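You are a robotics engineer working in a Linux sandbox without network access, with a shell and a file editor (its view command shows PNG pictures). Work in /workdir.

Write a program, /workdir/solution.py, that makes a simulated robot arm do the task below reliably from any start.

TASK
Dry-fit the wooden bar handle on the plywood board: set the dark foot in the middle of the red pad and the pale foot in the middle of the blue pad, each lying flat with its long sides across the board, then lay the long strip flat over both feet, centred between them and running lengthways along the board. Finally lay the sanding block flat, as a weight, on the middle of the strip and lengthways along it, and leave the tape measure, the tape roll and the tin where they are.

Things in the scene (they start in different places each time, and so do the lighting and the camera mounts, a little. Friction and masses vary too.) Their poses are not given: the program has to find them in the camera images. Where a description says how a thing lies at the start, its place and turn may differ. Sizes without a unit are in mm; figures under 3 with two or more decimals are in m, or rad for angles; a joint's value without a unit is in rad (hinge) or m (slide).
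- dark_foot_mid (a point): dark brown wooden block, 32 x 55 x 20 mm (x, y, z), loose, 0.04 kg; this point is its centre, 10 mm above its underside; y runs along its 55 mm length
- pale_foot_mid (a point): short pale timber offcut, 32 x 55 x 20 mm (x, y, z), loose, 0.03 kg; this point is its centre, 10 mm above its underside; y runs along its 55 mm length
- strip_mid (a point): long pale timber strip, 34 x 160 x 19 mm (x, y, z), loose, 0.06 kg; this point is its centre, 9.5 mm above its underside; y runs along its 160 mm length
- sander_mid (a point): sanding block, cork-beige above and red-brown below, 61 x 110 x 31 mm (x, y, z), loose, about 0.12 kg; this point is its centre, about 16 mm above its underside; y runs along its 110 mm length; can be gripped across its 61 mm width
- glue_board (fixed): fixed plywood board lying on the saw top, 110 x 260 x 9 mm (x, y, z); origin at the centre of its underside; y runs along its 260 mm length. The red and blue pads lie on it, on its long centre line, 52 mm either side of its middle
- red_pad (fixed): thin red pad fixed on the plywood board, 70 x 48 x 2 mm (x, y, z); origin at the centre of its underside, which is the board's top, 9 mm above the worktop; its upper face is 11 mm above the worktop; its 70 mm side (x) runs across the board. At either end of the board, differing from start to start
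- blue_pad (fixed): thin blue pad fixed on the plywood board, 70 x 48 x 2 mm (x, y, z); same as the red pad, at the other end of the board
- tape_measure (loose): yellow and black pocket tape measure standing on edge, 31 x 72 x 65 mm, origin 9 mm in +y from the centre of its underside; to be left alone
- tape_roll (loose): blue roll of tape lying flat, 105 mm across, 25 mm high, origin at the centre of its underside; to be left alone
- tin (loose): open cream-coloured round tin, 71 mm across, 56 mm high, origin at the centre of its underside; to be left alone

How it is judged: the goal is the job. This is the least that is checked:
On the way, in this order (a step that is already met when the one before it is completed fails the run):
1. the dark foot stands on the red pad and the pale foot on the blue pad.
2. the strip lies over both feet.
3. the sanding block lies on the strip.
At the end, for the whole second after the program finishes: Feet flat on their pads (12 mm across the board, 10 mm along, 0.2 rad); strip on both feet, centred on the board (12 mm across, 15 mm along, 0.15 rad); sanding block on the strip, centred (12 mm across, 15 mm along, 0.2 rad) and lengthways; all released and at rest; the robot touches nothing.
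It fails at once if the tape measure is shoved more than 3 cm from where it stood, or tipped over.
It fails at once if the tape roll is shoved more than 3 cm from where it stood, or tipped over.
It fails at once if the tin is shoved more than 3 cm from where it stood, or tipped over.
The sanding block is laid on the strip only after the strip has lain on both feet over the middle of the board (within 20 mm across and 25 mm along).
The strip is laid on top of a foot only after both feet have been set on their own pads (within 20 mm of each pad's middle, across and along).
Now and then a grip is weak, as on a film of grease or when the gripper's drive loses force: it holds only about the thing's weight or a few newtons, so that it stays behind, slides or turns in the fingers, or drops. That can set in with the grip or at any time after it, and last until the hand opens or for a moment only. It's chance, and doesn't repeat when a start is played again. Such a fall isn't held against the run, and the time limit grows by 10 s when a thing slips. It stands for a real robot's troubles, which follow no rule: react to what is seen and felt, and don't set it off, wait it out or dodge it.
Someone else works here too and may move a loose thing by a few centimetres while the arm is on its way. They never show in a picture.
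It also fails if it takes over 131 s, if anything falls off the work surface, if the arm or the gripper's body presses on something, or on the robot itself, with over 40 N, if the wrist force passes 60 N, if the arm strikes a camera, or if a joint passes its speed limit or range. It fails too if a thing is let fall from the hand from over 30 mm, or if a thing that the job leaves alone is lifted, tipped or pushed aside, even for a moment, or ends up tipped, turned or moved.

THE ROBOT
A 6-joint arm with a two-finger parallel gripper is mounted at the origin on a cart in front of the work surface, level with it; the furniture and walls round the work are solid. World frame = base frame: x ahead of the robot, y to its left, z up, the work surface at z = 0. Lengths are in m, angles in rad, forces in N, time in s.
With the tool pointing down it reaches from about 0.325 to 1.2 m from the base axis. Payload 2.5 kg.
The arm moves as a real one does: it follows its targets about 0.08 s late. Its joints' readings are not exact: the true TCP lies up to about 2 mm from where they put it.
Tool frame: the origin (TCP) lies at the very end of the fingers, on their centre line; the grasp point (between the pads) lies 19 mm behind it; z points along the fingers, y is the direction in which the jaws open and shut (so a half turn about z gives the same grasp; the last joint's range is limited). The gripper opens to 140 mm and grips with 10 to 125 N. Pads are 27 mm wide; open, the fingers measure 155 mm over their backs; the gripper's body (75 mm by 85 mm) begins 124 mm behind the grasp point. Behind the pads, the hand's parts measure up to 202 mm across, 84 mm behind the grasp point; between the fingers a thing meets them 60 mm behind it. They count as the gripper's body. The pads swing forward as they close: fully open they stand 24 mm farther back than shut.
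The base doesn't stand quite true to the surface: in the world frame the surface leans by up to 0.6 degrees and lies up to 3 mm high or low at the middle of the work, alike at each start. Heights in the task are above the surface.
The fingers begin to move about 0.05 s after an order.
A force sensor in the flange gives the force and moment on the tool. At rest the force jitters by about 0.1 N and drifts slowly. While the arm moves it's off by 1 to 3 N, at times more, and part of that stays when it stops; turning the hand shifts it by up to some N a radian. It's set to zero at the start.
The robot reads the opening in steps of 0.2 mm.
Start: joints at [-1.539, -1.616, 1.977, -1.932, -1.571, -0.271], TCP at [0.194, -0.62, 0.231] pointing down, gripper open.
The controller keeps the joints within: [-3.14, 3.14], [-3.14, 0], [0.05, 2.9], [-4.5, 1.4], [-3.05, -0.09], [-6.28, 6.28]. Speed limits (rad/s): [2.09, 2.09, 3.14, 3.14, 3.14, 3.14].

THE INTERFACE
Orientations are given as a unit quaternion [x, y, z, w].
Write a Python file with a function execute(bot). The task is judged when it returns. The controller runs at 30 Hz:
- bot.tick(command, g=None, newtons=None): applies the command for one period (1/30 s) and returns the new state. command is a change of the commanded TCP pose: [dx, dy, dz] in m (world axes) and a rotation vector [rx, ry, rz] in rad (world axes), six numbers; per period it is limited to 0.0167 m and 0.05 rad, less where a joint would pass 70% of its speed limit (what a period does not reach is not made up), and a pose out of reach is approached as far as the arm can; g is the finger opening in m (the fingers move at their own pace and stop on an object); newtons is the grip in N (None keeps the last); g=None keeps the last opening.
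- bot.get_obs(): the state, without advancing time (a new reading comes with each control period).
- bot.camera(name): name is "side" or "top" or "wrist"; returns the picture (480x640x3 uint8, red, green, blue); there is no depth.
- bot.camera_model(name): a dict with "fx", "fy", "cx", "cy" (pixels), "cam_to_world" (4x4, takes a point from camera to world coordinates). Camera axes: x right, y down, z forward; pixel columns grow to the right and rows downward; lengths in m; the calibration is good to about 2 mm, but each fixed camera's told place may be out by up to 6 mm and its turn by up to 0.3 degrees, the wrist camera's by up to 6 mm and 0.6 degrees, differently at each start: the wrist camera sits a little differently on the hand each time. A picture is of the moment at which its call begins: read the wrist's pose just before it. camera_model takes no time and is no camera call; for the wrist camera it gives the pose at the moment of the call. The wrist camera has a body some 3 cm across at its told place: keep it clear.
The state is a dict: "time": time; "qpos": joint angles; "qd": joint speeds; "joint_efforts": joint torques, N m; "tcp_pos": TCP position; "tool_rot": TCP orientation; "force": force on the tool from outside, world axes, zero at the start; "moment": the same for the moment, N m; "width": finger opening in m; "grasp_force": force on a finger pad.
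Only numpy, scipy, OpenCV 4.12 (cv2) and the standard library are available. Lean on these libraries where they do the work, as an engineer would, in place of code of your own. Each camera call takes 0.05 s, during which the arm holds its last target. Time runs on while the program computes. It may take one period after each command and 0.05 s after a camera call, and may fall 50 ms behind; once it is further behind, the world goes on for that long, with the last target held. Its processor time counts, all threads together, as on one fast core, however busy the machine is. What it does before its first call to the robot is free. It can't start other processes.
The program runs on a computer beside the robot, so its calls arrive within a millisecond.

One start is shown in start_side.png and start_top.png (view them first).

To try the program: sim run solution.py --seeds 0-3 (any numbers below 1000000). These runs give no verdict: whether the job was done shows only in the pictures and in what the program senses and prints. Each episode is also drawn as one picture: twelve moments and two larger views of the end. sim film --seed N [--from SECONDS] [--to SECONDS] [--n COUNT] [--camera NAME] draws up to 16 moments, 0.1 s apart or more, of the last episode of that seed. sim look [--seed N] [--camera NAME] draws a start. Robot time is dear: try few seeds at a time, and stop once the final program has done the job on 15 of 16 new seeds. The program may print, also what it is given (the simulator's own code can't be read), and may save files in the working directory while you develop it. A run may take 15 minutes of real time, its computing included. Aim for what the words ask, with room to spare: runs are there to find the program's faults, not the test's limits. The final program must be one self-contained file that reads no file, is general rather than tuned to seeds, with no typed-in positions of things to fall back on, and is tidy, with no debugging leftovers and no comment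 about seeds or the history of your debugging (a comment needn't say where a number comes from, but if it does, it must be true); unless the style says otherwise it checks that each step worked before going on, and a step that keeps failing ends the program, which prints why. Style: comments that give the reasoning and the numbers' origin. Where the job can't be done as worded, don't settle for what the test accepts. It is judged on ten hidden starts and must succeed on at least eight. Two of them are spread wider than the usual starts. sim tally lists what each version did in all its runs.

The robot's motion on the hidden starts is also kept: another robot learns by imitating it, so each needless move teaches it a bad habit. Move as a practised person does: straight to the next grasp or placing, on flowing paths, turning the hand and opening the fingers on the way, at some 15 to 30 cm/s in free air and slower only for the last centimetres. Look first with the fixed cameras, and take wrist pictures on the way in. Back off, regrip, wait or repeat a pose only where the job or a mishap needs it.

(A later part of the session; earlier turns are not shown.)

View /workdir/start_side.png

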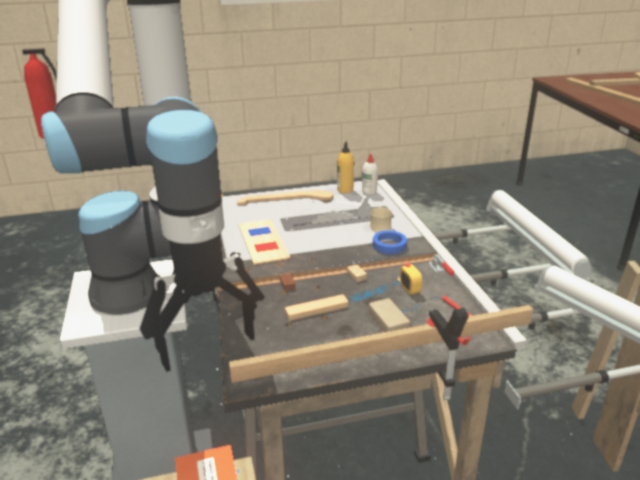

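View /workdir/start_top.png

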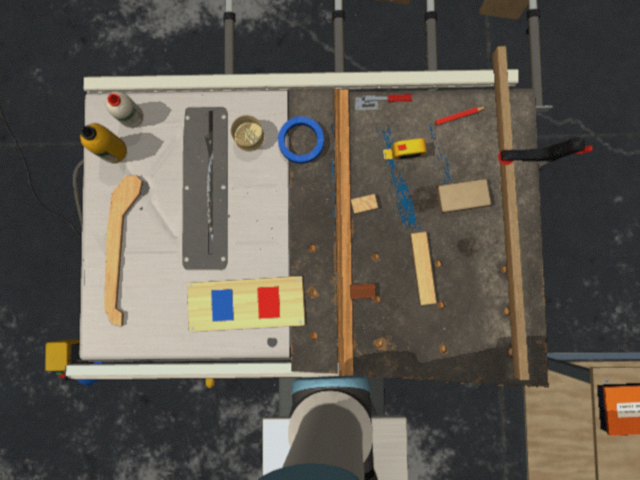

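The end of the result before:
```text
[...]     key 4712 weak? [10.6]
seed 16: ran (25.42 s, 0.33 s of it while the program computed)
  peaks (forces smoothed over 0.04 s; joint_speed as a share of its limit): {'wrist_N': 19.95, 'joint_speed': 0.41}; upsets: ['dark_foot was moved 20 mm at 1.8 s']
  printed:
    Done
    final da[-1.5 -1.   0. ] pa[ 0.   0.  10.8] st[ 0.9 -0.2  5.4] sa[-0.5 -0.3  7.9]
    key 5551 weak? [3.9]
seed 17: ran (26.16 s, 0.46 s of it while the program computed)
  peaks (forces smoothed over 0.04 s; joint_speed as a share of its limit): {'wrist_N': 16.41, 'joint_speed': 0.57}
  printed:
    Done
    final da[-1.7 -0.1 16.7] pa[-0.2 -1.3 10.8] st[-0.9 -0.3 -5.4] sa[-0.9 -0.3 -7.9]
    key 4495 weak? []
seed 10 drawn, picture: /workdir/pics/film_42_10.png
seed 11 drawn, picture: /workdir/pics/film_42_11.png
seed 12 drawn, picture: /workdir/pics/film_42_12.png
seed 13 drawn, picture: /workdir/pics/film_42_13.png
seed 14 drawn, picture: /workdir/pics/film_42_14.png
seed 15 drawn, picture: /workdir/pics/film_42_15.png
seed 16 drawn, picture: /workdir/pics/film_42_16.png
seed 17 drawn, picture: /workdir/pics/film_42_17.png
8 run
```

```bash
cd /workdir; cat > show.py <<'E'
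import pickle,sys,cv2,numpy as np
ims=[]
for a in sys.argv[1:]:
    k,idx=a.split(':');T,I,L,M=pickle.load(open(f'data/r_{k}.pk','rb'));print(k);print('\n'.join(L))
    for i in (map(int,idx.split(',')) if idx else []):
        im=I[i][3][:,:,::-1].copy();cv2.putText(im,'%s %d t=%.1f'%(k,i,I[i][1]['time']),(5,20),0,.7,(0,255,0),2);ims.append(im)
while len(ims)%3:ims.append(ims[0]*0)
if ims:cv2.imwrite('a.png',np.vstack([np.hstack(ims[i:i+3]) for i in range(0,len(ims),3)]))
E
python3 show.py 6582:4,5,8 6384:4,5,8 4712:4,8,12
```

View /workdir/a.png

```text
6582
      grasp dark foot shift 0.000 turn 0.0 margin 0.013 z 0.006
  2.2 dark foot     r 3 s1.27 [ 6.5  4.3 -2.5]
      grasp dark foot shift 0.000 turn 0.0 margin 0.013 z 0.006
  2.5 dark foot     r 3 s1.39 [-0.4 -1.7 10.8]
      grasp dark foot shift 0.000 turn 0.0 margin 0.013 z 0.006
  5.8 board         r16 s0.88 [ 1.3 -2.6  3.3]
  7.0 dark foot     r 3 s1.31 [ 0.9 -0.4 10.8]
      grasp pale foot shift 0.000 turn 0.0 margin 0.013 z 0.006
  8.7 pale foot     r 3 s1.26 [  0.   -5.2 -21.7]
      grasp pale foot shift 0.000 turn 0.0 margin 0.013 z 0.006
  9.1 pale foot     r 3 s1.28 [-0.9  3.4 19.2]
      grasp pale foot shift 0.000 turn 0.0 margin 0.013 z 0.006
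 11.3 board         r16 s0.86 [-1.7  3.6 33.3]
 12.5 pale foot     r 3 s1.13 [ 0.9 -0.9 21.7]
      grasp strip shift 0.000 turn 0.0 margin 0.013 z 0.006
 14.5 strip         r 3 s1.05 [ -2.1   3.4 -10.8]
 14.5 sanding block r35 s1.20 [ 2.6 -0.9  7.9]
      grasp strip shift 0.000 turn 0.0 margin 0.013 z 0.006
 14.8 strip         r 3 s1.31 [-0.4  0.4 10.8]
      grasp strip shift 0.000 turn 0.0 margin 0.013 z 0.006
 19.1 strip         r 3 s0.99 [ 0.9  1.7 10.8]
 19.1 strip         r56 s0.99 [ 0.9  1.7 10.8]
      grasp sanding block shift 0.000 turn 0.0 margin 0.013 z 0.006
 21.5 sanding block r 3 s1.01 [ -0.9  -1.3 -23.6]
 21.5 sanding block r56 s1.01 [ -0.9  -1.3 -23.6]
      grasp sanding block shift 0.000 turn 0.0 margin 0.013 z 0.006
 21.8 sanding block r 3 s1.11 [-1.3  1.7  6.4]
      grasp sanding block shift 0.000 turn 0.0 margin 0.013 z 0.006
 26.4 sanding block r 3 s1.16 [ 0.   1.3 30. ]
6384
      grasp dark foot shift 0.000 turn 0.0 margin 0.013 z 0.006
  2.8 dark foot     r 3 s1.40 [ 0.  -5.6  8.3]
  2.8 strip         r35 s0.00 None
      grasp dark foot shift 0.000 turn 0.0 margin 0.013 z 0.006
  3.2 dark foot     r 3 s1.42 [-0.4  0.   0. ]
      grasp dark foot shift 0.000 turn 0.0 margin 0.013 z 0.006
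  5.5 board         r16 s0.90 [  3.6  -1.3 -10. ]
  6.7 dark foot     r 3 s1.35 [0.4 0.  0. ]
      grasp pale foot shift 0.000 turn 0.0 margin 0.013 z 0.006
  8.8 pale foot     r 3 s1.12 [ -3.9   2.1 -21.7]
      grasp pale foot shift 0.000 turn 0.0 margin 0.013 z 0.006
  9.2 pale foot     r 3 s1.32 [  0.    0.4 -10.8]
      grasp pale foot shift 0.000 turn 0.0 margin 0.013 z 0.006
 11.8 board         r16 s0.66 [-0.9  2.7 16.7]
 13.0 pale foot     r 3 s1.25 [  0.   -0.4 -10.8]
      grasp strip shift 0.000 turn 0.0 margin 0.013 z 0.006
 14.2 strip         r 3 s1.34 [-0.4 -2.6 -5.4]
      grasp strip shift 0.000 turn 0.0 margin 0.013 z 0.006
 14.6 strip         r 3 s1.32 [0.  0.4 5.4]
      grasp strip shift 0.000 turn 0.0 margin 0.013 z 0.006
 17.7 strip         r 3 s0.81 [ 1.3 -0.9 -5.4]
 17.7 strip         r56 s0.81 [ 1.3 -0.9 -5.4]
      grasp sanding block shift 0.000 turn 0.0 margin 0.013 z 0.006
 19.6 sanding block r 3 s1.19 [ 0.   1.7 -7.9]
      grasp sanding block shift 0.000 turn 0.0 margin 0.013 z 0.006
 19.9 sanding block r 3 s1.26 [ 0.  -0.4  0. ]
      grasp sanding block shift 0.000 turn 0.0 margin 0.013 z 0.006
 24.1 sanding block r 3 s1.11 [ 1.3 -0.4 -6.4]
4712
      grasp dark foot shift 0.000 turn 0.0 margin 0.013 z 0.006
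  2.2 dark foot     r 3 s1.12 [ 3.4  0.9 10.8]
  2.2 strip         r35 s0.70 [-0.9  0.  -5.4]
      grasp dark foot shift 0.000 turn 0.0 margin 0.013 z 0.006
  2.6 dark foot     r 3 s1.27 [-3.  -2.6  0. ]
      grasp dark foot shift 0.000 turn 0.0 margin 0.013 z 0.006
  5.5 board         r16 s0.99 [-0.9 -4.9 -3.3]
  6.8 dark foot     r 3 s1.37 [0.9 0.  0. ]
      grasp pale foot shift 0.000 turn 0.0 margin 0.013 z 0.006
  9.2 pale foot     r 3 s1.20 [ -2.1  -4.3 -21.7]
      grasp pale foot shift 0.000 turn 0.0 margin 0.013 z 0.006
  9.6 pale foot     r 3 s1.26 [-1.3  4.3 19.2]
      grasp pale foot shift 0.000 turn 0.0 margin 0.013 z 0.006
  9.7 pale foot     r 3 s1.24 [0.  0.4 0. ]
      grasp pale foot shift 0.000 turn 0.0 margin 0.013 z 0.006
 12.7 board         r16 s0.90 [-0.4  3.2  6.7]
 14.6 pale foot     r 3 s1.19 [ 1.3 -0.4  0. ]
      grasp strip shift 0.000 turn 0.0 margin 0.013 z 0.006
 16.1 strip         r 3 s1.11 [0.9 4.3 5.4]
 16.1 sanding block r35 s0.62 [16.  -0.4 27.3]
      grasp strip shift 0.000 turn 0.0 margin 0.013 z 0.006
 16.5 strip         r 3 s1.38 [-0.4  1.7 -5.4]
      grasp strip shift 0.000 turn 0.0 margin 0.013 z 0.006
 20.2 strip         r 3 s0.56 [ 3.4  1.3 62.5]
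 20.2 strip         r56 s0.63 [ 1.6 23.6 81.7]
      grasp sanding block shift 0.000 turn 0.0 margin 0.013 z 0.006
 21.7 sanding block r 3 s1.13 [ 1.3 -2.1  0. ]
      grasp sanding block shift 0.000 turn 0.0 margin 0.013 z 0.006
 21.9 sanding block r 3 s0.97 [-1.3  3.   0. ]
 21.9 sanding block r56 s0.97 [-1.3  2.9  0. ]
      grasp sanding block shift 0.000 turn 0.0 margin 0.013 z 0.006
 25.6 sanding block r 3 s1.27 [0.4 0.4 0. ]
```

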